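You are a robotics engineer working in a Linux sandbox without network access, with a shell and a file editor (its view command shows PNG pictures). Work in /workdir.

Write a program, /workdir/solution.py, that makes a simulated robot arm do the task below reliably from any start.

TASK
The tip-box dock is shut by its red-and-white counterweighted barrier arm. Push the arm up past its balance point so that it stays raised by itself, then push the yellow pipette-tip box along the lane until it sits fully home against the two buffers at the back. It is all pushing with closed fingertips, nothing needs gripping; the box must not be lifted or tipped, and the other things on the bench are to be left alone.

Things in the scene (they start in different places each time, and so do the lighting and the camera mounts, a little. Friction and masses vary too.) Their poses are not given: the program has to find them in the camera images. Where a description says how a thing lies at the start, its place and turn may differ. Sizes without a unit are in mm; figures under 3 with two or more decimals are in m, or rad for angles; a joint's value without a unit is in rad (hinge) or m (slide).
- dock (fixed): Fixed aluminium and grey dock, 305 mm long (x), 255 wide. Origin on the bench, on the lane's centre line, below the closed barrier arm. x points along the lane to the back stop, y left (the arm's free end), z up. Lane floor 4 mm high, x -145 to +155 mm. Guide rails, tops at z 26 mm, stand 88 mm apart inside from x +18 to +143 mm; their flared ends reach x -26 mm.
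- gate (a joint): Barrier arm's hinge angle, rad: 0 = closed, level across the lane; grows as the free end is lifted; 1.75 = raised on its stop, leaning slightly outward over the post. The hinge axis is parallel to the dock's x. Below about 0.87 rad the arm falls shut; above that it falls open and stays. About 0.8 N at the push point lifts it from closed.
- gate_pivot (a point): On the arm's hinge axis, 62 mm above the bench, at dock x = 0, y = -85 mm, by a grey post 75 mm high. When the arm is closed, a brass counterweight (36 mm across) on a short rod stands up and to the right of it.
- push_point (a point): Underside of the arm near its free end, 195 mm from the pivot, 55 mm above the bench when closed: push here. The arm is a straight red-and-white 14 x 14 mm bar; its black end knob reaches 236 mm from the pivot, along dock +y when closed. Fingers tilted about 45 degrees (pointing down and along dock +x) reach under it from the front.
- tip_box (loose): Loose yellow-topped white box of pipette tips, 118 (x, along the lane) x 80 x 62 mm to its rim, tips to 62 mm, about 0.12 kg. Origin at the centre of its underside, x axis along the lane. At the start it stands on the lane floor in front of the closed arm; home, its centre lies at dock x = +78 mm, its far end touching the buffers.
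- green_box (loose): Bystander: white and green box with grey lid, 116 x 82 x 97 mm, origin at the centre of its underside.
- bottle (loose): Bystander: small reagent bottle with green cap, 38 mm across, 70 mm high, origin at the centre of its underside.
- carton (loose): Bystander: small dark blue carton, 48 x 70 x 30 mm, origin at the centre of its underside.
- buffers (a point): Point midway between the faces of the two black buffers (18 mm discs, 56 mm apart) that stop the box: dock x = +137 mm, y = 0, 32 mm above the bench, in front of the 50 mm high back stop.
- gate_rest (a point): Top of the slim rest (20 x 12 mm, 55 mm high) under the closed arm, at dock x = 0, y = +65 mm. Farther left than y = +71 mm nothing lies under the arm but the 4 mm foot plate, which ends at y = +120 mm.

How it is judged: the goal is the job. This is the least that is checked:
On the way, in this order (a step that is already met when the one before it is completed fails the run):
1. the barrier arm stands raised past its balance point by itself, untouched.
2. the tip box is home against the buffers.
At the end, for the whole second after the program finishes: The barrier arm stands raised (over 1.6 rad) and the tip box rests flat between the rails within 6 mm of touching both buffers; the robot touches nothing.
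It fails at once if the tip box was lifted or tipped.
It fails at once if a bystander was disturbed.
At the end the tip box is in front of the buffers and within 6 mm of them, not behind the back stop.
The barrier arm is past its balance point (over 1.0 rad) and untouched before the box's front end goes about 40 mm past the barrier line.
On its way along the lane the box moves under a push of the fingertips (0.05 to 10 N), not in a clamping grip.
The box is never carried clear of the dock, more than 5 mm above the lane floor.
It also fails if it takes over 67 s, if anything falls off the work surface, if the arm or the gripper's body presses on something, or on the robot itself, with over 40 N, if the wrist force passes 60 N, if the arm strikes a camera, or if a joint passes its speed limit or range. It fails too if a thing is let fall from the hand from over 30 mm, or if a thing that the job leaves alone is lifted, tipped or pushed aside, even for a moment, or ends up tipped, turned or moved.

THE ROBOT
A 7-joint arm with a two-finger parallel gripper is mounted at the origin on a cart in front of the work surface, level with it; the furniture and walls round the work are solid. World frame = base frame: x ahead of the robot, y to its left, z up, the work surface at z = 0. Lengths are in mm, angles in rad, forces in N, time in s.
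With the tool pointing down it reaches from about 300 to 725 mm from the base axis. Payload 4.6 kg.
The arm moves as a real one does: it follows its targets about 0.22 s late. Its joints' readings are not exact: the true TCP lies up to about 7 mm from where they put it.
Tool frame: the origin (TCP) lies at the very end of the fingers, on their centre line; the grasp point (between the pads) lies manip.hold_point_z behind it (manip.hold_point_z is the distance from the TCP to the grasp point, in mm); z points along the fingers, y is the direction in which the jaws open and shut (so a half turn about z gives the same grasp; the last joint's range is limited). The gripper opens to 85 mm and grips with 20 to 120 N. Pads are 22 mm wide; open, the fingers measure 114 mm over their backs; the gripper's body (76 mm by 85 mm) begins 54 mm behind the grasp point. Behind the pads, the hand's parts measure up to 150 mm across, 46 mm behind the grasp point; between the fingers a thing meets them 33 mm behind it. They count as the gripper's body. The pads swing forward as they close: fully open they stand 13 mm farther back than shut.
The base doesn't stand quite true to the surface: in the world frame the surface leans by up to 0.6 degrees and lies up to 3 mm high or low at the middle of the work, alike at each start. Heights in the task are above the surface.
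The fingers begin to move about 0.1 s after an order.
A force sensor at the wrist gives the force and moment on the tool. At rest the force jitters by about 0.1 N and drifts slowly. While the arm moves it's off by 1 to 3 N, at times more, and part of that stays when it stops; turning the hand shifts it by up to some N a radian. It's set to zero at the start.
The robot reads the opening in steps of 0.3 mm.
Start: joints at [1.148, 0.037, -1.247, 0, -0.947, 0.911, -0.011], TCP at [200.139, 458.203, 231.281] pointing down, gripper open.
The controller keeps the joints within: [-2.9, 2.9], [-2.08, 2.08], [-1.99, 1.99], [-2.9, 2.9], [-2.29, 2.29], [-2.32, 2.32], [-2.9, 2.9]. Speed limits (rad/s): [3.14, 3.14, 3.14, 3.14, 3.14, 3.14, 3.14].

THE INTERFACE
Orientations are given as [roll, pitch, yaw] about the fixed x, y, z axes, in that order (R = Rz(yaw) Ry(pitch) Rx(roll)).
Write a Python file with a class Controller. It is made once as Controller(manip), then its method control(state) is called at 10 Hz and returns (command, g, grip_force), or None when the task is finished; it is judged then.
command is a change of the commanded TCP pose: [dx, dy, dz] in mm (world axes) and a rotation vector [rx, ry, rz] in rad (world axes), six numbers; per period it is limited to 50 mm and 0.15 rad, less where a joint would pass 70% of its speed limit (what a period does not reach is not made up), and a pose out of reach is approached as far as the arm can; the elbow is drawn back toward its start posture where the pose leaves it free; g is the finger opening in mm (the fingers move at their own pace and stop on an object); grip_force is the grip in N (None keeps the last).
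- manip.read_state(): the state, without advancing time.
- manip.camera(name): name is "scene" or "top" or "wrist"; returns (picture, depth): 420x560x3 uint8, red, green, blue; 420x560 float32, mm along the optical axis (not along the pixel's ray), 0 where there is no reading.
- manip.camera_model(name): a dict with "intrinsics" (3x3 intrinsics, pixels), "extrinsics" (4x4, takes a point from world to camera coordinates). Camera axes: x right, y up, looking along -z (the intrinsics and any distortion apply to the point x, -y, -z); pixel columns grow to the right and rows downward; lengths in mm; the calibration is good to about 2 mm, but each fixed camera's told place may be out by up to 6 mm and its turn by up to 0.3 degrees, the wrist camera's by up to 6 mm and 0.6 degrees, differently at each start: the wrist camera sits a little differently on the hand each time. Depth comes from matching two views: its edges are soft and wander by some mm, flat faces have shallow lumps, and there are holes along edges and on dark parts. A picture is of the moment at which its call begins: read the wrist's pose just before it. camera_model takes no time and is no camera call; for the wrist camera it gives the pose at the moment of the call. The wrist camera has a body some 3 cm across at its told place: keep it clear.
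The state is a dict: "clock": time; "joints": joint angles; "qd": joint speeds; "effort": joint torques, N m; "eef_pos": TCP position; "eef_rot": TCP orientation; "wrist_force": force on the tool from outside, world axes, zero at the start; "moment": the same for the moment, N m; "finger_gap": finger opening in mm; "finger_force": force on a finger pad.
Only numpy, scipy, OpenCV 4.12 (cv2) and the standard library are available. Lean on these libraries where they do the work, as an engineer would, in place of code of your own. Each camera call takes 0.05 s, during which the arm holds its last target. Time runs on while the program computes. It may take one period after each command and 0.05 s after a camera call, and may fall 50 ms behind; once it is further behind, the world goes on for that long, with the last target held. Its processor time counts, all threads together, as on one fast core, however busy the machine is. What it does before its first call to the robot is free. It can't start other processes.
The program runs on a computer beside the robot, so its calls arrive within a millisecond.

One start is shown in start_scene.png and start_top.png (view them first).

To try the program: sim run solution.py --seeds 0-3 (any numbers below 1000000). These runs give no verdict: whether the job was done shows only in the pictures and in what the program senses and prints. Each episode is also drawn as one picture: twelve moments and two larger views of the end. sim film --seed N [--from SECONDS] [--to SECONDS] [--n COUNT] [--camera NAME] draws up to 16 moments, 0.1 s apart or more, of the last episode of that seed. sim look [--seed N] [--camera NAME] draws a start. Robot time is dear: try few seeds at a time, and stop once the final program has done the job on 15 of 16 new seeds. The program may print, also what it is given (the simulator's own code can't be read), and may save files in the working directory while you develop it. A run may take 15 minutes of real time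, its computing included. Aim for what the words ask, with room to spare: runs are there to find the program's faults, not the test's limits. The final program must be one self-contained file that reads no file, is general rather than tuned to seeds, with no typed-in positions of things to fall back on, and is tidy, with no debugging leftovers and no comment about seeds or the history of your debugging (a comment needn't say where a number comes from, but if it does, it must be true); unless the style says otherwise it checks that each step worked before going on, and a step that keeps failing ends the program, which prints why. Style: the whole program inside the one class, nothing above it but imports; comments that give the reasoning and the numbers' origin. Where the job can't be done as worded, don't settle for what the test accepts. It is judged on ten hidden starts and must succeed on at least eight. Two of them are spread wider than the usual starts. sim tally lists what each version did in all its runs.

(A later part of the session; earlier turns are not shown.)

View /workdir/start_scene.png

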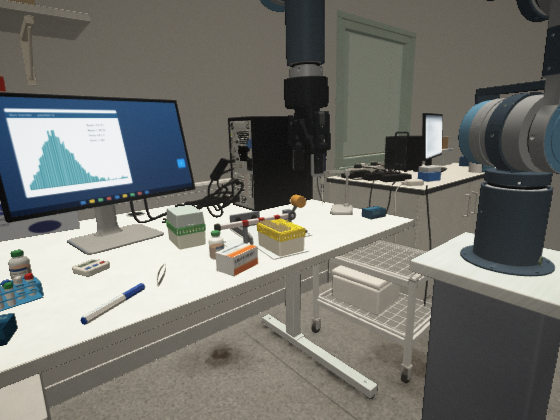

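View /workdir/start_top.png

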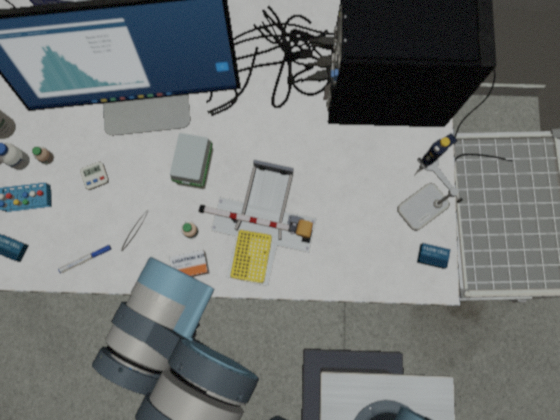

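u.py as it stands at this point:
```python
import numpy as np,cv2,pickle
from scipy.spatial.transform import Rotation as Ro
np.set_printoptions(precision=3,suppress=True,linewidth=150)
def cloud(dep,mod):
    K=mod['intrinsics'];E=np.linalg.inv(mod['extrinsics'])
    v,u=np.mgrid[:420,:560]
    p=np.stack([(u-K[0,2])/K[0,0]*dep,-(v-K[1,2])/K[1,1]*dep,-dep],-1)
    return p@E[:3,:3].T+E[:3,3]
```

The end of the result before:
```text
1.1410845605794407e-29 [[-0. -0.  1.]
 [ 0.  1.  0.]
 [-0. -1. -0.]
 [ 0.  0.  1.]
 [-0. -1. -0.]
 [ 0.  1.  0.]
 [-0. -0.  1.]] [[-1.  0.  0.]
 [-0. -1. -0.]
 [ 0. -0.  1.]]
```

```bash
cd /workdir; cat > kin2.py <<'E'
from u import *
L=[s for i in range(3) for s in pickle.load(open(f'data/w{i}.pkl','rb'))[1]]
q=np.array([s['joints'] for s in L]);p=np.array([s['eef_pos'] for s in L])
A=np.round(pickle.load(open('data/ax.pkl','rb'))[0])
r=Ro.identity(len(q));M=[r.as_matrix()]
for i in range(7):
    r=r*Ro.from_rotvec(np.outer(q[:,i],A[i]));M.append(r.as_matrix())
M=np.concatenate(M,2).reshape(-1,24)
x=np.linalg.lstsq(M,p.ravel(),rcond=1e-9)[0];print(x.reshape(8,3),abs(M@x-p.ravel()).max())
pickle.dump((A,x.reshape(8,3)),open('data/kin.pkl','wb'))
E
python3 kin2.py
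cat > meas.py <<'E'
from u import *
out=[]
for i in range(3):
  d,log=pickle.load(open(f'data/w{i}.pkl','rb'))
  W=[x for x in d if x[0]=='wrist']
  for j,(c,st,m,(im,dep)) in enumerate(W[1:]):
    P=cloud(dep,m);h=cv2.cvtColor(im,cv2.COLOR_RGB2HSV)
    red=(((h[...,0]<8)|(h[...,0]>170))&(h[...,1]>120)&(h[...,2]>50)&(dep>0)).astype(np.uint8)
    n,l,s,cc=cv2.connectedComponentsWithStats(red)
    print(i,j,[np.median(P[l==k],0).round(1) for k in range(1,n) if s[k,4]>60])
    ok=(dep>0)&(abs(P[...,2])<12);Q=P[ok]
    for it in range(4):
        A=np.c_[Q[:,:2]-st['eef_pos'][:2],np.ones(len(Q))];k=np.linalg.lstsq(A,Q[:,2],rcond=None)[0];e=A@k-Q[:,2];Q=Q[abs(e)<2*e.std()]
    print('   plane',k*[57.3,57.3,1],e.std())
    if j>0:
        R=Ro.from_euler('xyz',st['eef_rot']).as_matrix();T=(P-st['eef_pos'])@R
        f=(dep>0)&(dep<165)
        F=T[f];F=F[(abs(F[:,1])<22)]
        tip=F[F[:,2]>-30]
        print('   finger',np.percentile(tip[:,2],[99,99.9]),np.median(tip[:,0]),np.percentile(tip[:,1],[1,99]),st['finger_gap'])
    if j==1: out.append(np.hstack([cv2.resize(cv2.convertScaleAbs(im[260:360,220:330,::-1],alpha=1.6),None,fx=5,fy=5,interpolation=0),cv2.resize(cv2.applyColorMap(np.clip((dep[260:360,220:330]-110)*4,0,255).astype(np.uint8),cv2.COLORMAP_TURBO),None,fx=5,fy=5,interpolation=0)]))
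cv2.imwrite('m.png',np.vstack(out))
E
python3 meas.py
```

View /workdir/m.png

```text
[[  0.      0.    147.645]
 [  0.      4.28  147.645]
 [  0.      4.28  277.35 ]
 [  0.      4.28  197.93 ]
 [ -0.     -2.4   197.93 ]
 [ -0.     -2.4   139.3  ]
 [  0.     -2.4   183.885]
 [ -0.      0.    183.885]] 1.0231815394945443e-12
0 0 [array([546.4, 113.2,  70.2]), array([539.2, 162.6,  70.6]), array([532.2, 212.4,  70.7])]
   plane [0.274 0.366 1.385] 0.768527389838622
0 1 [array([546.4, 112.8,  70.2]), array([539.5, 162.4,  70.6]), array([532.3, 211.9,  70.7])]
   plane [0.274 0.341 1.568] 0.8740050759518728
   finger [3.33  7.228] 7.190561879415302 [-18.649  11.835] 0.0
0 2 [array([544. , 116.1,  68.5]), array([537. , 165.5,  68.8]), array([528.6, 215.3,  69.2])]
   plane [-0.182  0.319  1.016] 0.9900062379141022
   finger [4.13  8.308] 7.104190567929976 [-18.429  12.68 ] 0.0
0 3 []
   plane [0.264 0.434 0.786] 0.6475661691721256
   finger [3.515 7.37 ] 6.693715445341586 [-18.927  11.357] 0.0
1 0 [array([534.4, 214.7,  69.7]), array([542.5, 264.1,  70.2]), array([550.7, 313.7,  70.5])]
   plane [0.317 0.309 1.627] 0.745057507510833
1 1 [array([534.6, 214.9,  69.7]), array([542.8, 264.3,  69.9]), array([551. , 313.3,  70.2])]
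   plane [0.306 0.282 1.421] 0.8575905902724906
   finger [3.974 8.615] 5.067818239700941 [-13.96   15.006] 0.0
1 2 [array([532.8, 217.7,  66.8]), array([540.2, 267. ,  67.4]), array([548.4, 316.2,  67.9])]
   plane [-0.234  0.436  0.213] 1.0935321024930102
   finger [2.357 7.488] 5.999313965251181 [-15.561  17.12 ] 0.0
1 3 [array([542.8, 317.9,  69. ])]
   plane [0.13  0.517 0.345] 0.679040516375227
   finger [3.691 8.216] 5.8975465796384565 [-13.891  16.477] 0.0
2 0 [array([576.6, 225.3,  71.7]), array([567.8, 176. ,  70.7]), array([558.9, 126.3,  69.8])]
   plane [0.362 0.797 2.043] 0.7669515531297536
2 1 [array([576.5, 224.3,  71.6]), array([567.7, 174.9,  71. ]), array([558.7, 125.2,  70. ])]
   plane [0.362 0.771 2.141] 0.7767294702489246
   finger [3.778 7.853] 7.370224075952157 [-14.085  17.272] 0.0
2 2 [array([574.3, 226.5,  69.1]), array([565.4, 177. ,  68.5]), array([558.8, 132.8,  68.2])]
   plane [-0.14   0.617  1.053] 0.9727228767898558
   finger [4.285 7.314] 6.444029526582153 [-13.377  16.345] 0.0
2 3 []
   plane [0.226 0.938 1.53 ] 0.6671546257973661
   finger [2.741 6.928] 6.893330898897878 [-12.433  16.501] 0.0
```

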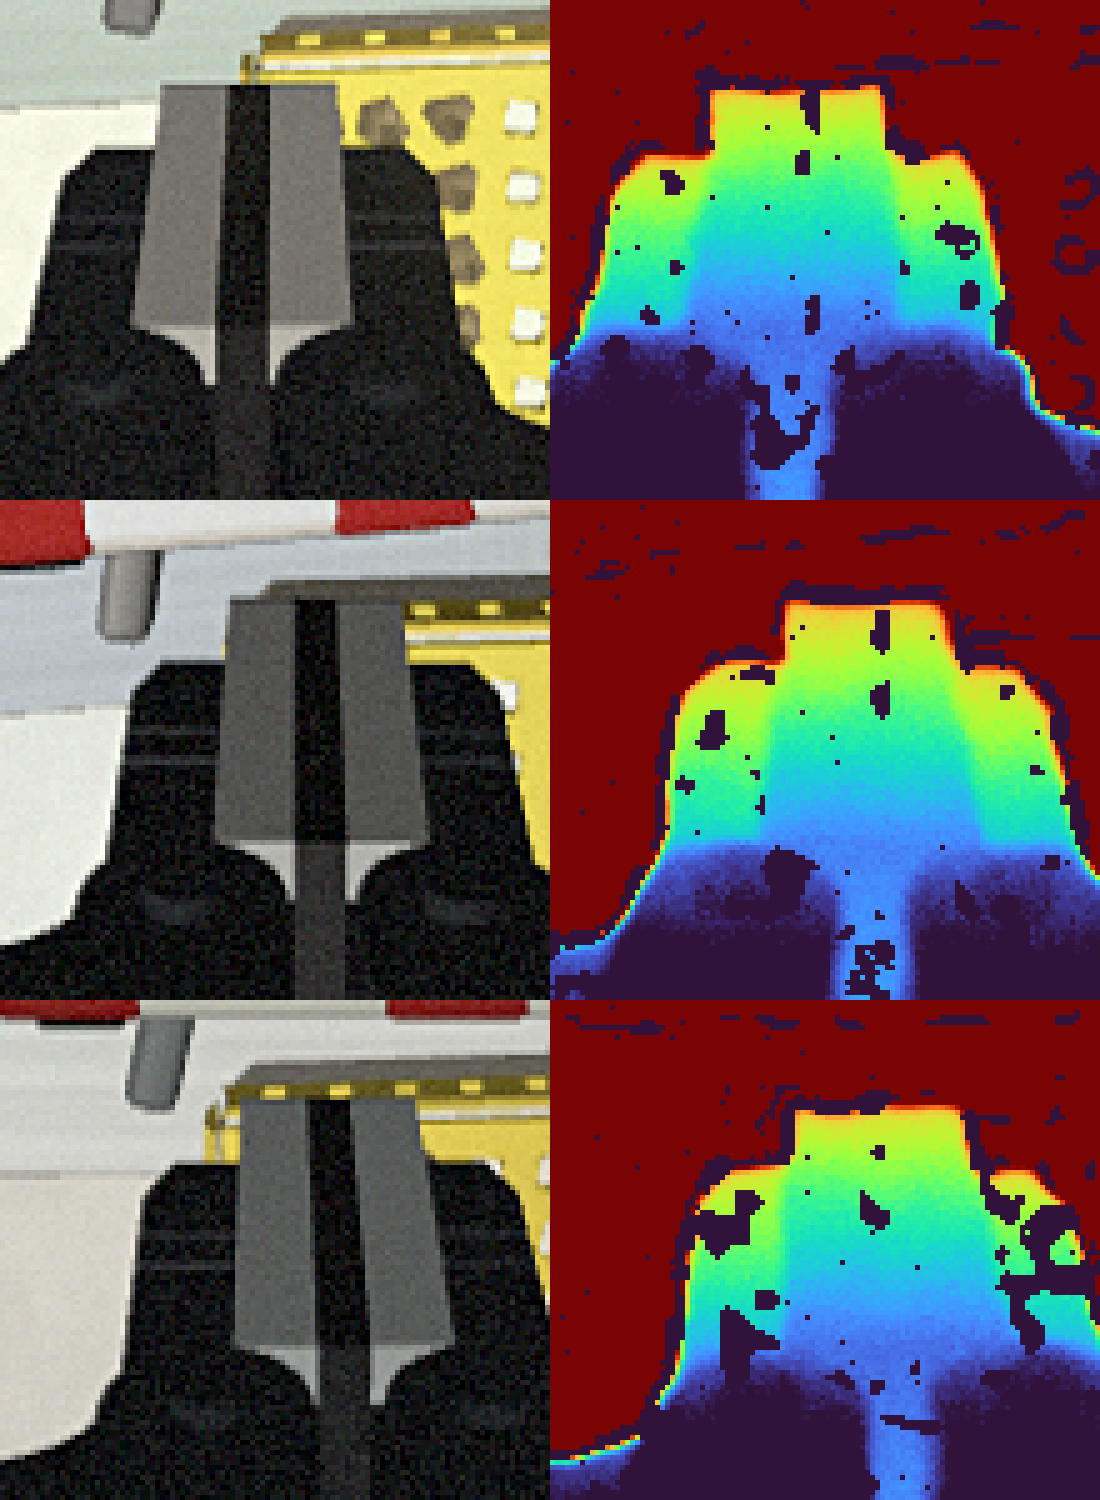

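```bash
cd /workdir; for s in $(seq 7 30); do sim look --seed $s --camera top; done | cut -d' ' -f2 > looks.txt; python3 -c "
import cv2,numpy as np
ims=[cv2.imread(f.strip())[90:320,130:460] for f in open('looks.txt')]
for i,m in enumerate(ims):cv2.putText(m,str(i+7),(5,220),0,.7,(0,0,255),2)
cv2.imwrite('m.png',np.vstack([np.hstack(ims[i:i+6]) for i in range(0,24,6)]))"
cat > meas2.py <<'E'
from u import *
out=[]
for i in range(3):
    d,log=pickle.load(open(f'data/w{i}.pkl','rb'))
    c,st,m,(im,dep)=[x for x in d if x[0]=='wrist'][1]
    P=cloud(dep,m);h=cv2.cvtColor(im,cv2.COLOR_RGB2HSV)
    red=(((h[...,0]<8)|(h[...,0]>170))&(h[...,1]>120)&(h[...,2]>50)&(dep>0)).astype(np.uint8)
    n,l,s,cc=cv2.connectedComponentsWithStats(red)
    S=np.array([np.median(P[l==k],0) for k in range(1,n) if s[k,4]>60]);S=S[S[:,1].argsort()]
    ey=S[2]-S[0];ey/=np.linalg.norm(ey);ex=np.cross(ey,[0,0,1]);ez=np.cross(ex,ey)
    D=(P-S.mean(0))@np.c_[ex,ey,ez]+[0,15,69];ok=dep>0
    x,y,z=D.transpose(2,0,1)
    pc=lambda a,mk:np.percentile(a[mk&ok],[1,50,99]).round(1)
    print('bar x',pc(x,(z>64)&(abs(x)<15)&(y>80)&(y<130)),pc(x,(z>64)&(abs(x)<15)&(y>-60)&(y<-10)),'knob y',pc(y,(z>58)&(abs(x)<15)&(y>130)),pc(x,(z>58)&(abs(x)<15)&(y>140)))
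    for xx in (40,110):print('rails',pc(y,(z>21)&(abs(x-xx)<15)&(y>30)&(y<70)),pc(y,(z>21)&(abs(x-xx)<15)&(y<-30)&(y>-62)))
    print('stop',pc(x,(z>45)&(x>100)&(abs(y)<80)),pc(y,(z>45)&(x>100)&(abs(y)<80)),pc(z,(z>45)&(x>100)&(abs(y)<80)))
    print('post',[pc(a,(z>70)&(x>12)&(x<50)&(y<-40)&(z<80)) for a in (x,y)])
    yl=(h[...,0]>20)&(h[...,0]<36)&(h[...,1]>110)&(x<-10)&(abs(y)<60)
    print('box',pc(x,yl),pc(y,yl),pc(z,yl),np.median(h[yl],0),np.median(h[red>0],0),np.median(h[(z>90)&(y<-90)&(abs(x)<15)&ok],0))
    print(cv2.minAreaRect(D[yl&ok&(z>52)][:,:2].astype('f')))
    o=np.zeros((760,760,3),np.uint8);Q=D[ok];C=im[ok][:,::-1];k=Q[:,2].argsort()
    for q,cc in zip(Q[k],C[k]):cv2.circle(o,(int(380-2*q[1]),int(380-2*q[0])),1,cc.tolist(),-1)
    out.append(o)
cv2.imwrite('m2.png',np.hstack(out[:2]))
E
python3 meas2.py
```

View /workdir/m.png

View /workdir/m2.png

```text
bar x [-6.1 -0.5  5.4] [-5.8 -0.1  6.3] knob y [130.3 140.1 153. ] [-9.2 -1.   9.6]
rails [45.2 48.6 52.1] [-51.5 -46.8 -42.9]
rails [44.  48.  52.2] [-52.2 -47.1 -44.1]
stop [144.  147.6 155.5] [-49.2   1.4  49.9] [45.2 50.2 52.5]
post [array([13.8, 21.9, 30.5]), array([-100.9,  -82.7,  -71.3])]
box [-142.5  -83.8  -26.3] [-43.4  -2.7  39.7] [ 36.1  65.2 260.8] [ 27. 147. 146.] [  3. 143.  89.] [ 18. 117. 110.]
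((-85.74141693115234, -5.207763671875), (91.55496215820312, 121.0655288696289), 88.20574188232422)
bar x [-6.4 -0.4  5.3] [-6.4 -0.6  5.4] knob y [131.4 214.2 253.7] [-9.7  3.4 14.5]
rails [44.  47.6 51.8] [-51.4 -46.6 -44. ]
rails [44.1 48.2 51.8] [-51.3 -46.2 -43.2]
stop [143.  147.1 154.4] [-48.8   0.1  50.4] [45.3 50.4 52.4]
post [array([13.6, 21.2, 30.1]), array([-132.9,  -81.7,  -71. ])]
box [-138.   -79.   -22.1] [-39.8   0.6  44.3] [ 39.8  65.6 298. ] [ 26. 154. 138.] [  1. 198.  99.] [ 19. 137. 119.]
((-81.01557159423828, 2.6547927856445312), (83.58953857421875, 121.89686584472656), 85.83425903320312)
bar x [-5.   0.   5.8] [-6.1 -0.4  5.6] knob y [130.5 141.  267.4] [-9.8  1.  14.4]
rails [44.2 47.9 51.7] [-52.6 -47.  -43.3]
rails [45.  47.8 51.6] [-51.9 -47.  -43.8]
stop [144.2 148.  155.2] [-50.2   1.2  49.1] [45.3 50.  52.2]
post [array([13.3, 21.3, 30.6]), array([-127.9,  -82.8,  -71.8])]
box [-135.6  -75.8  -18.7] [-36.7   3.5  46.2] [ 40.   65.6 281.8] [ 25. 157. 133.] [  1. 201.  84.] [ 20. 136. 100.]
((-78.23382568359375, 4.592617034912109), (121.95177459716797, 84.2235107421875), 1.0783028602600098)
```

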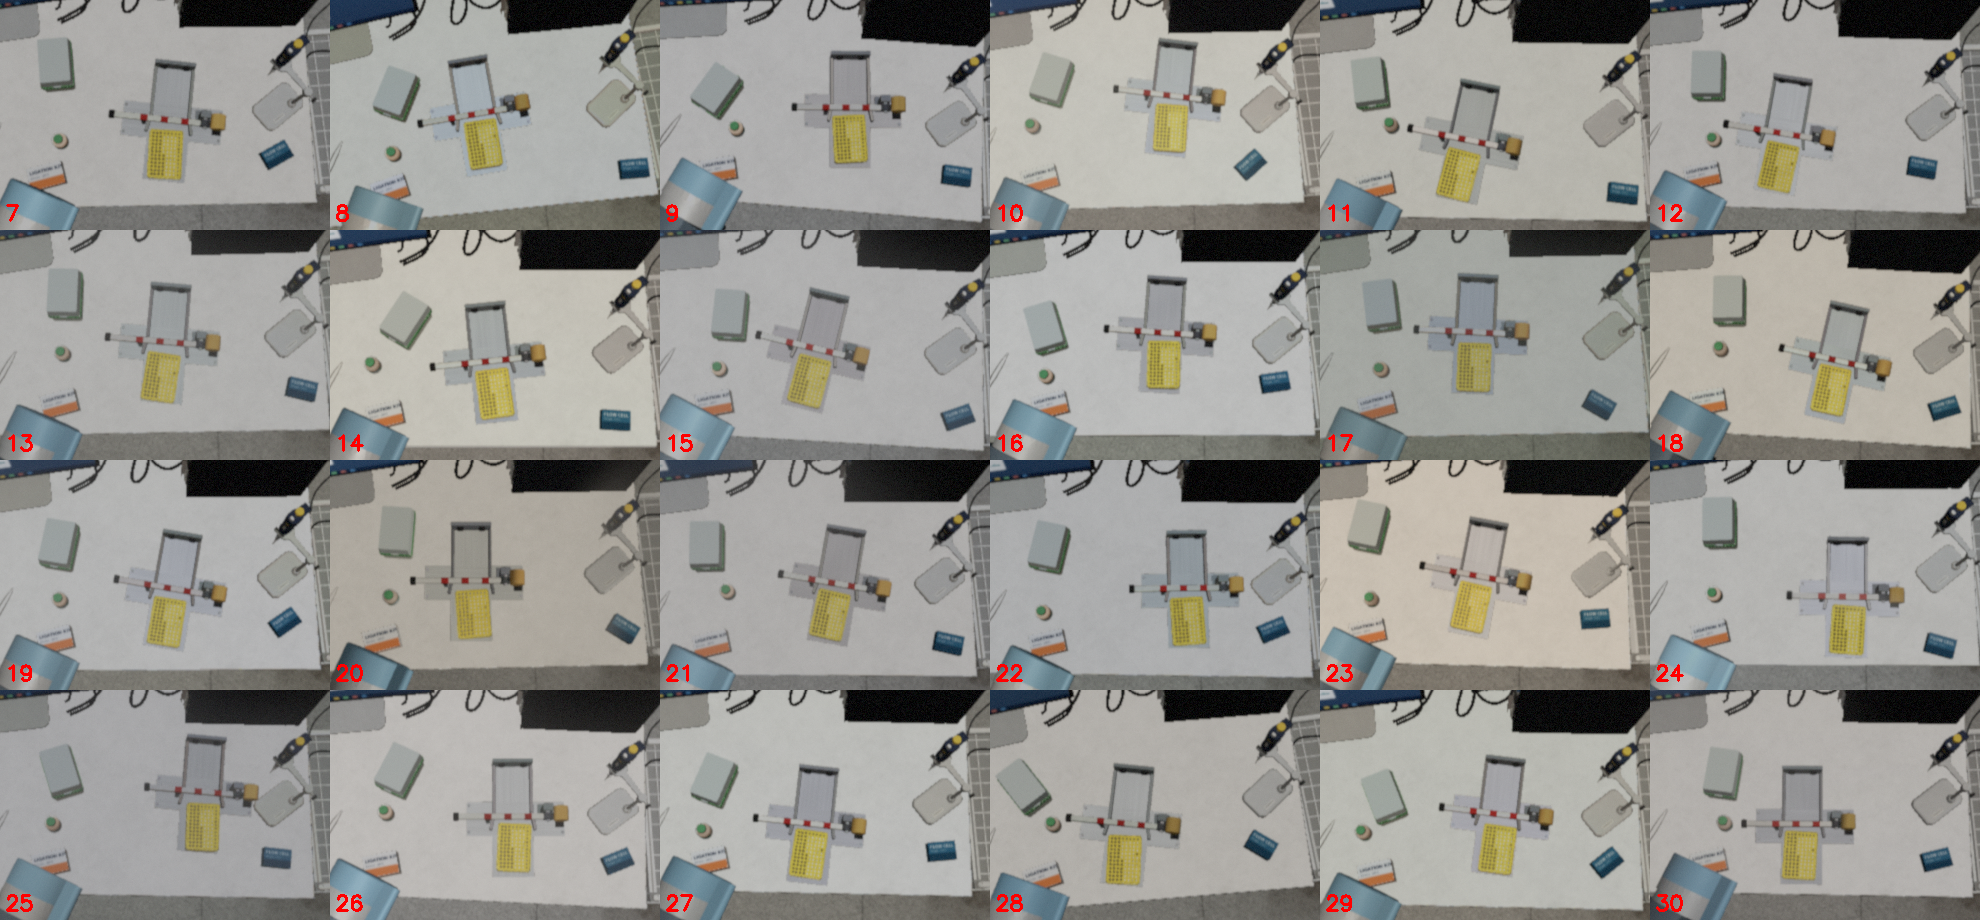

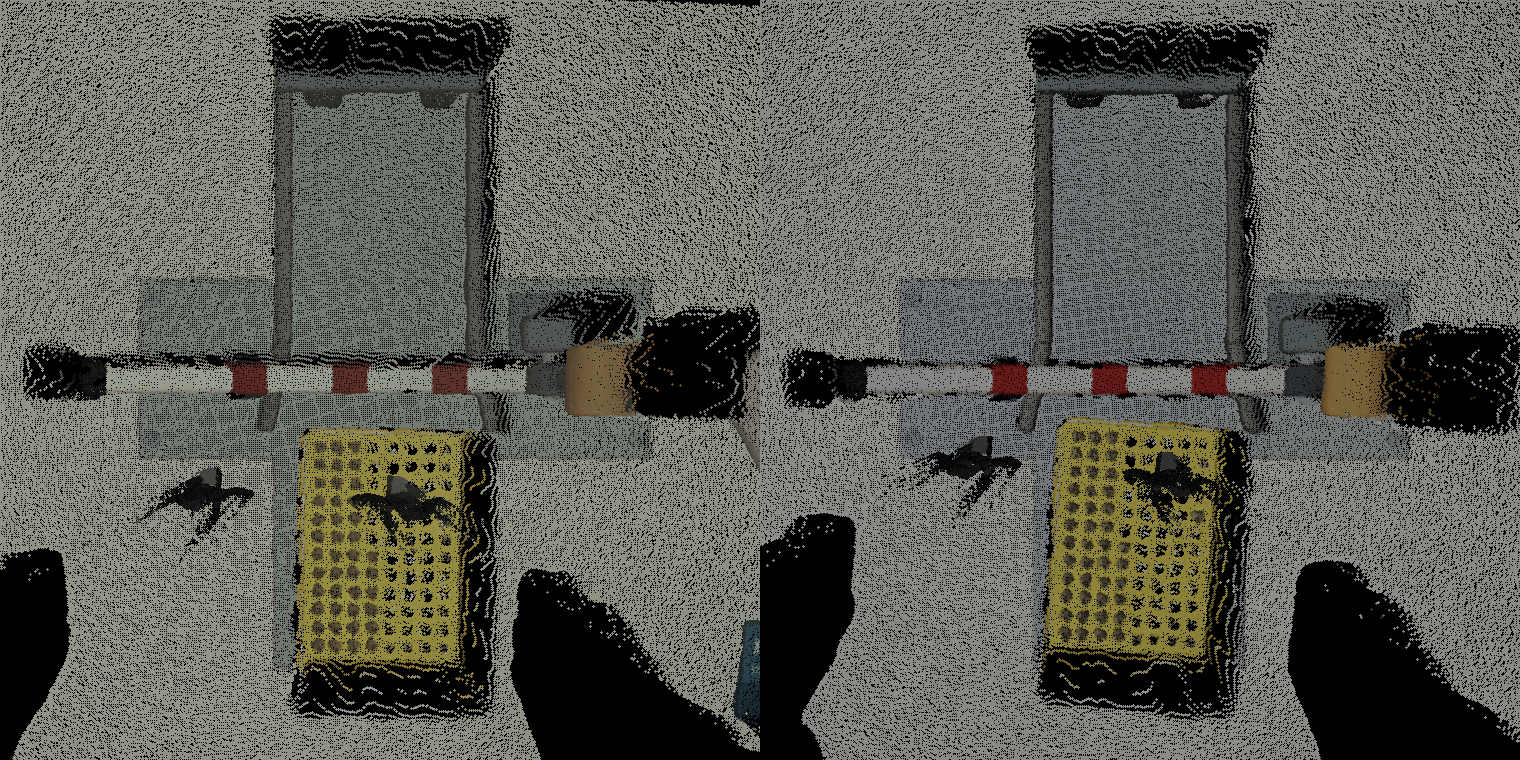

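```bash
cd /workdir; cat > hand.py <<'E'
from u import *
for i in range(3):
  d,log=pickle.load(open(f'data/w{i}.pkl','rb'))
  for c,st,m,(im,dep) in [x for x in d if x[0]=='wrist'][2:]:
    R=Ro.from_euler('xyz',st['eef_rot']).as_matrix();T=(cloud(dep,m)-st['eef_pos'])@R
    near=((dep>0)&(dep<165));near[:230]=0
    nr=cv2.medianBlur(near.astype(np.uint8),5)>0
    v0=np.argmax(nr.sum(1)>=18);u0=int(round(np.nonzero(nr[v0+2:v0+8])[1].mean()))
    face=np.median(T[v0+6:v0+36,u0-10:u0+11][near[v0+6:v0+36,u0-10:u0+11]][:,0])
    E=np.linalg.inv(m['extrinsics']);K=m['intrinsics'];o=R.T@(E[:3,3]-st['eef_pos']);r=R.T@E[:3,:3]@[(u0-K[0,2])/K[0,0],-(v0-.5-K[1,2])/K[1,1],-1]
    tip=o+r*(face-o[0])/r[0];print(i,u0,v0,tip-[11,0,0])
F=T[cv2.erode(near.astype(np.uint8),np.ones((3,3)))>0]-(tip-[11,0,0])
for z in range(0,100,5):
    G=F[(-F[:,2]>z)&(-F[:,2]<z+5)]
    if len(G)>20:print(z,'x',np.percentile(G[:,0],98).round(1),'y',np.percentile(abs(G[:,1]),99).round(1), 'x outer',np.percentile(G[abs(G[:,1])>np.percentile(abs(G[:,1]),80)][:,0],90).round(1))
E
python3 hand.py
cat > reach.py <<'E'
from u import *
from scipy.optimize import least_squares
A,X=pickle.load(open('data/kin.pkl','rb'));lim=np.array([2.9,2.08,1.99,2.9,2.29,2.32,2.9])
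def fk(q):
    R=np.eye(3);p=X[0].copy()
    for i in range(7):R=R@cv2.Rodrigues(A[i]*q[i])[0];p+=R@X[i+1]
    return p,R@np.diag([-1,-1,1])
def ik(p,R):
    q0=np.array([.6,-.1,-1.6,-.3,-.9,.5,.7])
    def f(q):
        a,B=fk(q);return np.r_[a-p,300*Ro.from_matrix(B@R.T).as_rotvec(),.3*(q-q0)]
    r=least_squares(f,q0,bounds=(-lim,lim));return np.linalg.norm(r.fun[:6]).round(1),r.x.round(2)
for x,y,yaw in [(530,147,.1),(490,120,.25),(490,120,0),(490,120,-.25),(490,220,.25),(490,330,.25),(490,330,-.3),(640,340,-.3)]:
    D=Ro.from_euler('z',yaw);print(x,y,yaw)
    for p,t,dy in [([-30,110,22],45,0),([-30,110,22],40,0),([-30,110,22],40,-15),([5,0,220],40,0),([-60,0,230],40,0),([-165,0,32],15,0),([-140,0,180],15,0)]:
        R=(D*Ro.from_euler('z',dy,degrees=True)*Ro.from_euler('y',-np.radians(t))*Ro.from_euler('x',np.pi)).as_matrix();P=D.apply(p)+[x,y,0]
        print('   ',p,t,dy,round(np.linalg.norm(P-368*R[:,2]-[0,0,295])),*ik(P,R))
E
python3 reach.py
```

```text
0 269 278 [-2.172 -4.256 -4.737]
0 269 278 [-2.038 -4.264 -5.032]
0 269 278 [-2.157 -4.26  -4.774]
1 282 281 [-4.051  0.628 -3.454]
1 282 281 [-4.03   0.632 -3.49 ]
1 282 281 [-4.11   0.646 -3.344]
2 286 282 [-3.13   2.108 -6.171]
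2 286 282 [-3.089  2.115 -6.246]
2 286 282 [-3.107  2.103 -6.204]
0 x 11.5 y 11.9 x outer 7.2
5 x 11.4 y 13.1 x outer 7.1
10 x 11.7 y 13.1 x outer 7.2
15 x 11.8 y 12.6 x outer 7.5
20 x 11.7 y 12.7 x outer 7.7
25 x 11.7 y 13.1 x outer 10.2
30 x 12.0 y 16.4 x outer 12.0
35 x 14.1 y 34.2 x outer 11.3
40 x 13.8 y 35.0 x outer 13.7
45 x 13.8 y 37.1 x outer 12.7
50 x 12.9 y 40.8 x outer 12.5
55 x 16.0 y 45.0 x outer 12.8
60 x 17.7 y 48.6 x outer 12.8
65 x 18.0 y 49.6 x outer 12.9
70 x 18.2 y 16.8 x outer 17.9
530 147 0.1
    [-30, 110, 22] 45 0 324 0.2 [ 1.07  0.53 -1.99 -1.43 -2.29 -1.66  2.19]
    [-30, 110, 22] 40 0 343 0.0 [ 1.01  0.07 -1.99 -0.8  -1.54 -0.75  1.4 ]
    [-30, 110, 22] 40 -15 388 0.0 [ 1.06  0.02 -1.99 -0.79 -1.15 -0.13  1.62]
    [5, 0, 220] 40 0 385 0.0 [ 0.47 -0.61 -1.99 -0.26 -1.01  0.1   0.4 ]
    [-60, 0, 230] 40 0 341 0.0 [ 0.61 -0.73 -1.99 -0.34 -1.35 -0.09  0.51]
    [-165, 0, 32] 15 0 311 0.0 [ 0.44 -0.34 -1.99 -0.09 -1.53 -0.29  0.36]
    [-140, 0, 180] 15 0 401 0.0 [ 0.41 -0.56 -1.84 -0.08 -1.17  0.43  0.3 ]
490 120 0.25
    [-30, 110, 22] 45 0 239 39.5 [ 0.95  0.26 -1.99 -0.92 -2.23 -1.68  1.43]
    [-30, 110, 22] 40 0 260 16.6 [ 0.91  0.24 -1.99 -0.84 -2.22 -1.69  1.32]
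    [-30, 110, 22] 40 -15 297 0.0 [ 1.15  0.29 -1.99 -0.96 -2.13 -1.32  1.83]
    [5, 0, 220] 40 0 343 0.0 [ 0.19 -0.71 -1.99  0.04 -1.3  -0.13 -0.06]
    [-60, 0, 230] 40 0 300 0.0 [ 0.16 -0.84 -1.99  0.06 -1.61 -0.32 -0.09]
    [-165, 0, 32] 15 0 261 0.0 [ 0.2  -0.28 -1.99  0.01 -1.97 -0.8  -0.05]
    [-140, 0, 180] 15 0 361 0.0 [ 0.2  -0.73 -1.93  0.01 -1.29  0.39 -0.04]
490 120 0
    [-30, 110, 22] 45 0 305 3.3 [ 1.15  0.49 -1.99 -1.25 -2.29 -1.54  2.15]
    [-30, 110, 22] 40 0 321 0.0 [ 1.1   0.14 -1.99 -0.86 -1.77 -0.91  1.63]
    [-30, 110, 22] 40 -15 372 0.0 [ 1.13  0.03 -1.99 -0.78 -1.28 -0.15  1.74]
    [5, 0, 220] 40 0 352 0.0 [ 0.59 -0.66 -1.99 -0.39 -1.28 -0.05  0.61]
    [-60, 0, 230] 40 0 314 0.0 [ 0.82 -0.75 -1.99 -0.5  -1.61 -0.21  0.78]
    [-165, 0, 32] 15 0 275 0.0 [ 0.53 -0.3  -1.99 -0.14 -1.83 -0.6   0.56]
    [-140, 0, 180] 15 0 370 0.0 [ 0.48 -0.68 -1.91 -0.12 -1.27  0.41  0.45]
490 120 -0.25
    [-30, 110, 22] 45 0 381 0.0 [ 1.16  0.12 -1.99 -0.9  -1.28 -0.18  1.87]
    [-30, 110, 22] 40 0 391 0.0 [ 1.05  0.02 -1.99 -0.78 -1.13 -0.05  1.67]
    [-30, 110, 22] 40 -15 449 0.0 [ 1.03  0.1  -1.91 -0.75 -0.81  0.42  1.84]
    [5, 0, 220] 40 0 381 0.0 [ 0.79 -0.58 -1.99 -0.6  -1.13  0.24  1.05]
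    [-60, 0, 230] 40 0 354 0.0 [ 1.04 -0.65 -1.99 -0.67 -1.37  0.2   1.21]
    [-165, 0, 32] 15 0 315 0.0 [ 0.74 -0.33 -1.99 -0.22 -1.52 -0.18  1.03]
    [-140, 0, 180] 15 0 398 0.0 [ 0.66 -0.56 -1.84 -0.21 -1.21  0.48  0.87]
490 220 0.25
    [-30, 110, 22] 45 0 313 4.2 [ 1.25  0.51 -1.99 -1.36 -2.29 -1.64  2.14]
    [-30, 110, 22] 40 0 331 0.0 [ 1.19  0.1  -1.99 -0.83 -1.65 -0.86  1.47]
    [-30, 110, 22] 40 -15 378 0.0 [ 1.25  0.03 -1.99 -0.79 -1.24 -0.2   1.65]
    [5, 0, 220] 40 0 374 0.0 [ 0.64 -0.63 -1.99 -0.27 -1.09  0.05  0.42]
    [-60, 0, 230] 40 0 331 0.0 [ 0.79 -0.74 -1.99 -0.35 -1.43 -0.14  0.53]
    [-165, 0, 32] 15 0 299 0.0 [ 0.61 -0.33 -1.99 -0.1  -1.62 -0.38  0.38]
    [-140, 0, 180] 15 0 391 0.0 [ 0.57 -0.6  -1.86 -0.08 -1.2   0.42  0.3 ]
490 330 0.25
    [-30, 110, 22] 45 0 408 0.0 [ 1.33  0.11 -1.99 -0.95 -1.07 -0.19  1.66]
    [-30, 110, 22] 40 0 423 0.0 [ 1.22  0.02 -1.99 -0.78 -0.84  0.02  1.41]
    [-30, 110, 22] 40 -15 475 0.0 [ 1.26  0.15 -1.86 -0.79 -0.7   0.35  1.65]
    [5, 0, 220] 40 0 433 0.0 [ 0.9  -0.42 -1.89 -0.45 -0.88  0.24  0.74]
    [-60, 0, 230] 40 0 392 0.0 [ 1.06 -0.6  -1.99 -0.51 -1.01  0.26  0.84]
    [-165, 0, 32] 15 0 368 0.0 [ 0.88 -0.31 -1.99 -0.16 -1.12  0.13  0.67]
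    [-140, 0, 180] 15 0 448 0.0 [ 0.83 -0.37 -1.73 -0.14 -1.07  0.5   0.57]
490 330 -0.3
    [-30, 110, 22] 45 0 576 0.0 [ 1.23  0.52 -1.47 -0.84 -0.71  0.54  1.85]
    [-30, 110, 22] 40 0 580 0.0 [ 1.18  0.49 -1.45 -0.74 -0.7   0.54  1.75]
    [-30, 110, 22] 40 -15 641 0.0 [ 1.17  0.69 -1.17 -0.69 -0.7   0.75  1.88]
    [5, 0, 220] 40 0 523 0.0 [ 1.1  -0.03 -1.59 -0.69 -0.88  0.59  1.43]
    [-60, 0, 230] 40 0 514 0.0 [ 1.25 -0.07 -1.6  -0.7  -0.94  0.66  1.53]
    [-165, 0, 32] 15 0 482 0.0 [ 1.08  0.04 -1.71 -0.26 -0.86  0.49  1.43]
    [-140, 0, 180] 15 0 536 0.0 [ 1.03 -0.03 -1.46 -0.26 -0.95  0.7   1.3 ]
640 340 -0.3
    [-30, 110, 22] 45 0 662 0.0 [ 1.01  0.77 -1.14 -0.84 -0.59  0.56  1.64]
    [-30, 110, 22] 40 0 670 0.0 [ 0.96  0.76 -1.1  -0.73 -0.57  0.58  1.52]
    [-30, 110, 22] 40 -15 730 0.0 [ 0.97  0.98 -0.78 -0.71 -0.52  0.88  1.66]
    [5, 0, 220] 40 0 620 0.0 [ 0.85  0.29 -1.26 -0.65 -0.71  0.61  1.23]
    [-60, 0, 230] 40 0 598 0.0 [ 0.97  0.2  -1.33 -0.67 -0.77  0.64  1.32]
    [-165, 0, 32] 15 0 579 0.0 [ 0.85  0.34 -1.39 -0.25 -0.73  0.57  1.2 ]
    [-140, 0, 180] 15 0 631 0.0 [ 0.81  0.29 -1.15 -0.23 -0.77  0.81  1.09]
```

```bash
cd /workdir; python3 -c "
from u import *
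for i in (0,2):
  d,log=pickle.load(open(f'data/w{i}.pkl','rb'))
  for s in log[::3]:print(round(s['clock'],2),s['eef_pos'].round(1),s['wrist_force'].round(2),s['finger_gap'])
"
```

```text
0.0 [200.1 458.1 231.1] [0. 0. 0.] 85.43999999999998
0.4 [202.3 456.5 232. ] [-0.06  0.26  0.35] 84.90599999999999
0.7 [220.5 438.4 232.1] [-0.22  0.28 -0.74] 84.90599999999999
1.0 [255.1 404.5 233.1] [-0.77 -0.49  0.88] 84.90599999999999
1.3 [300.6 359.8 234.6] [-1.75 -0.53  1.16] 84.90599999999999
1.6 [351.1 309.8 236. ] [-2.75  0.81 -1.22] 84.90599999999999
1.9 [400.2 259.9 237.2] [-2.2  -0.19  0.68] 84.90599999999999
2.2 [443.1 217.1 238.9] [-2.37  0.09 -1.22] 84.90599999999999
2.5 [473.4 186.9 239.2] [-2.94 -0.15 -0.36] 84.90599999999999
2.8 [486.  174.8 239.8] [-3.72 -0.42 -0.23] 84.90599999999999
3.1 [487.6 173.5 240.1] [-3.98 -0.19 -0.34] 84.90599999999999
3.5 [488.1 173.5 240.3] [-3.8  -0.04 -0.63] 84.90599999999999
3.8 [491.6 173.3 232.1] [-3.29 -0.42 -0.23] 43.520999999999994
4.1 [502.4 174.6 205.8] [-4.06 -0.28 -0.63] 0.26699999999999996
4.4 [513.3 175.6 179.5] [-3.75 -0.22  0.01] 0.0
4.7 [517.  175.9 170.8] [-3.77 -0.58 -0.63] 0.0
5.0 [517.4 176.  170. ] [-3.81 -0.54 -0.33] 0.0
5.35 [517.  176.3 169. ] [-3.7  -0.76 -0.38] 0.0
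5.65 [516.6 183.5 163. ] [-3.28 -0.5  -0.89] 0.0
5.95 [515.1 199.8 148.7] [-4.77 -0.56 -1.39] 0.0
6.25 [513.9 220.3 130.3] [-4.12  0.33 -0.52] 0.0
6.55 [512.2 234.9 114.7] [-4.38  0.23 -1.37] 0.0
6.85 [511.5 244.1 110.8] [-4.28 -0.19 -1.87] 0.0
7.15 [510.6 245.7 109.7] [-4.15 -0.47 -1.48] 0.0
7.6 [510.6 245.6 109.7] [-4.13 -0.4  -1.57] 0.0
7.9 [505.9 242.  109.5] [-4.21 -0.25 -1.61] 0.0
8.2 [488.4 227.4 108.3] [-3.9   0.69 -2.13] 0.0
8.5 [461.  205.3 106.3] [-3.77 -0.24 -1.67] 0.0
8.8 [429.4 180.6 104.2] [-3.88 -0.73 -1.45] 0.0
9.1 [399.5 157.5 102.4] [-4.17 -0.73 -1.1 ] 0.0
9.4 [376.9 140.3 101. ] [-4.17 -0.25 -1.36] 0.0
9.7 [367.6 132.6 100.5] [-3.75 -0.38 -0.59] 0.0
10.0 [366.5 131.7 100.4] [-3.85 -0.24 -0.88] 0.0
0.0 [200.1 458.1 231.1] [0. 0. 0.] 85.43999999999998
0.4 [202.6 456.8 232.1] [-0.62  0.41  0.38] 84.90599999999999
0.7 [223.8 440.5 232.1] [-0.67  0.12  0.17] 84.90599999999999
1.0 [264.  410.1 233.1] [ 1.08  0.05 -0.5 ] 84.90599999999999
1.3 [316.9 369.9 234.4] [ 0.67 -0.91  0.05] 84.90599999999999
1.6 [375.3 324.5 235.7] [ 2.6  -0.54  0.91] 84.90599999999999
1.9 [432.9 279.9 237.1] [ 3.67 -2.54  0.78] 84.90599999999999
2.2 [482.7 241.1 238.1] [ 2.6  -3.72  1.23] 84.90599999999999
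2.5 [518.6 214.3 239.4] [ 3.38 -4.09  1.17] 84.90599999999999
2.8 [533.2 203.6 240. ] [ 4.01 -4.18  0.96] 84.90599999999999
3.1 [535.1 202.6 240.2] [ 3.73 -3.89  1.29] 84.90599999999999
3.5 [535.3 202.4 240.3] [ 3.68 -3.99  1.29] 84.90599999999999
3.8 [539.  201.2 232.2] [ 3.74 -4.42  1.83] 43.520999999999994
4.1 [549.5 199.5 205.8] [ 3.78 -4.62  1.45] 0.26699999999999996
4.4 [560.3 197.4 179.4] [ 3.18 -3.95  1.3 ] 0.0
4.7 [564.  196.7 170.8] [ 3.44 -4.16  1.44] 0.0
5.0 [564.3 196.6 170. ] [ 3.5  -4.12  1.45] 0.0
5.35 [564.1 197.1 168.9] [ 3.79 -4.06  1.89] 0.0
5.65 [565.7 204.  162.9] [ 3.23 -4.3   2.23] 0.0
5.95 [568.7 219.7 148.3] [ 4.32 -4.35  2.68] 0.0
6.25 [572.6 238.5 130.9] [ 2.51 -4.44  2.89] 0.0
6.55 [576.  255.9 117.5] [ 2.15 -4.64  2.79] 0.0
6.85 [577.1 264.7 111.3] [ 3.12 -4.13  3.58] 0.0
7.15 [577.  265.8 110. ] [ 2.6  -4.07  3.25] 0.0
7.6 [577.  265.8 109.9] [ 2.67 -4.06  3.4 ] 0.0
7.9 [571.4 263.1 109.5] [ 2.93 -3.4   3.48] 0.0
8.2 [550.5 254.4 108.5] [ 2.59 -3.69  3.23] 0.0
8.5 [518.  241.2 106.6] [ 3.21 -3.85  2.92] 0.0
8.8 [480.6 225.6 104.3] [ 3.76 -3.93  2.29] 0.0
9.1 [445.1 211.1 102.1] [ 2.89 -4.25  2.33] 0.0
9.4 [419.  199.9 100.6] [ 2.95 -4.35  2.66] 0.0
9.7 [408.1 195.3 100. ] [ 3.52 -4.27  2.02] 0.0
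10.0 [406.8 194.8 100. ] [ 3.71 -4.25  1.95] 0.0
```

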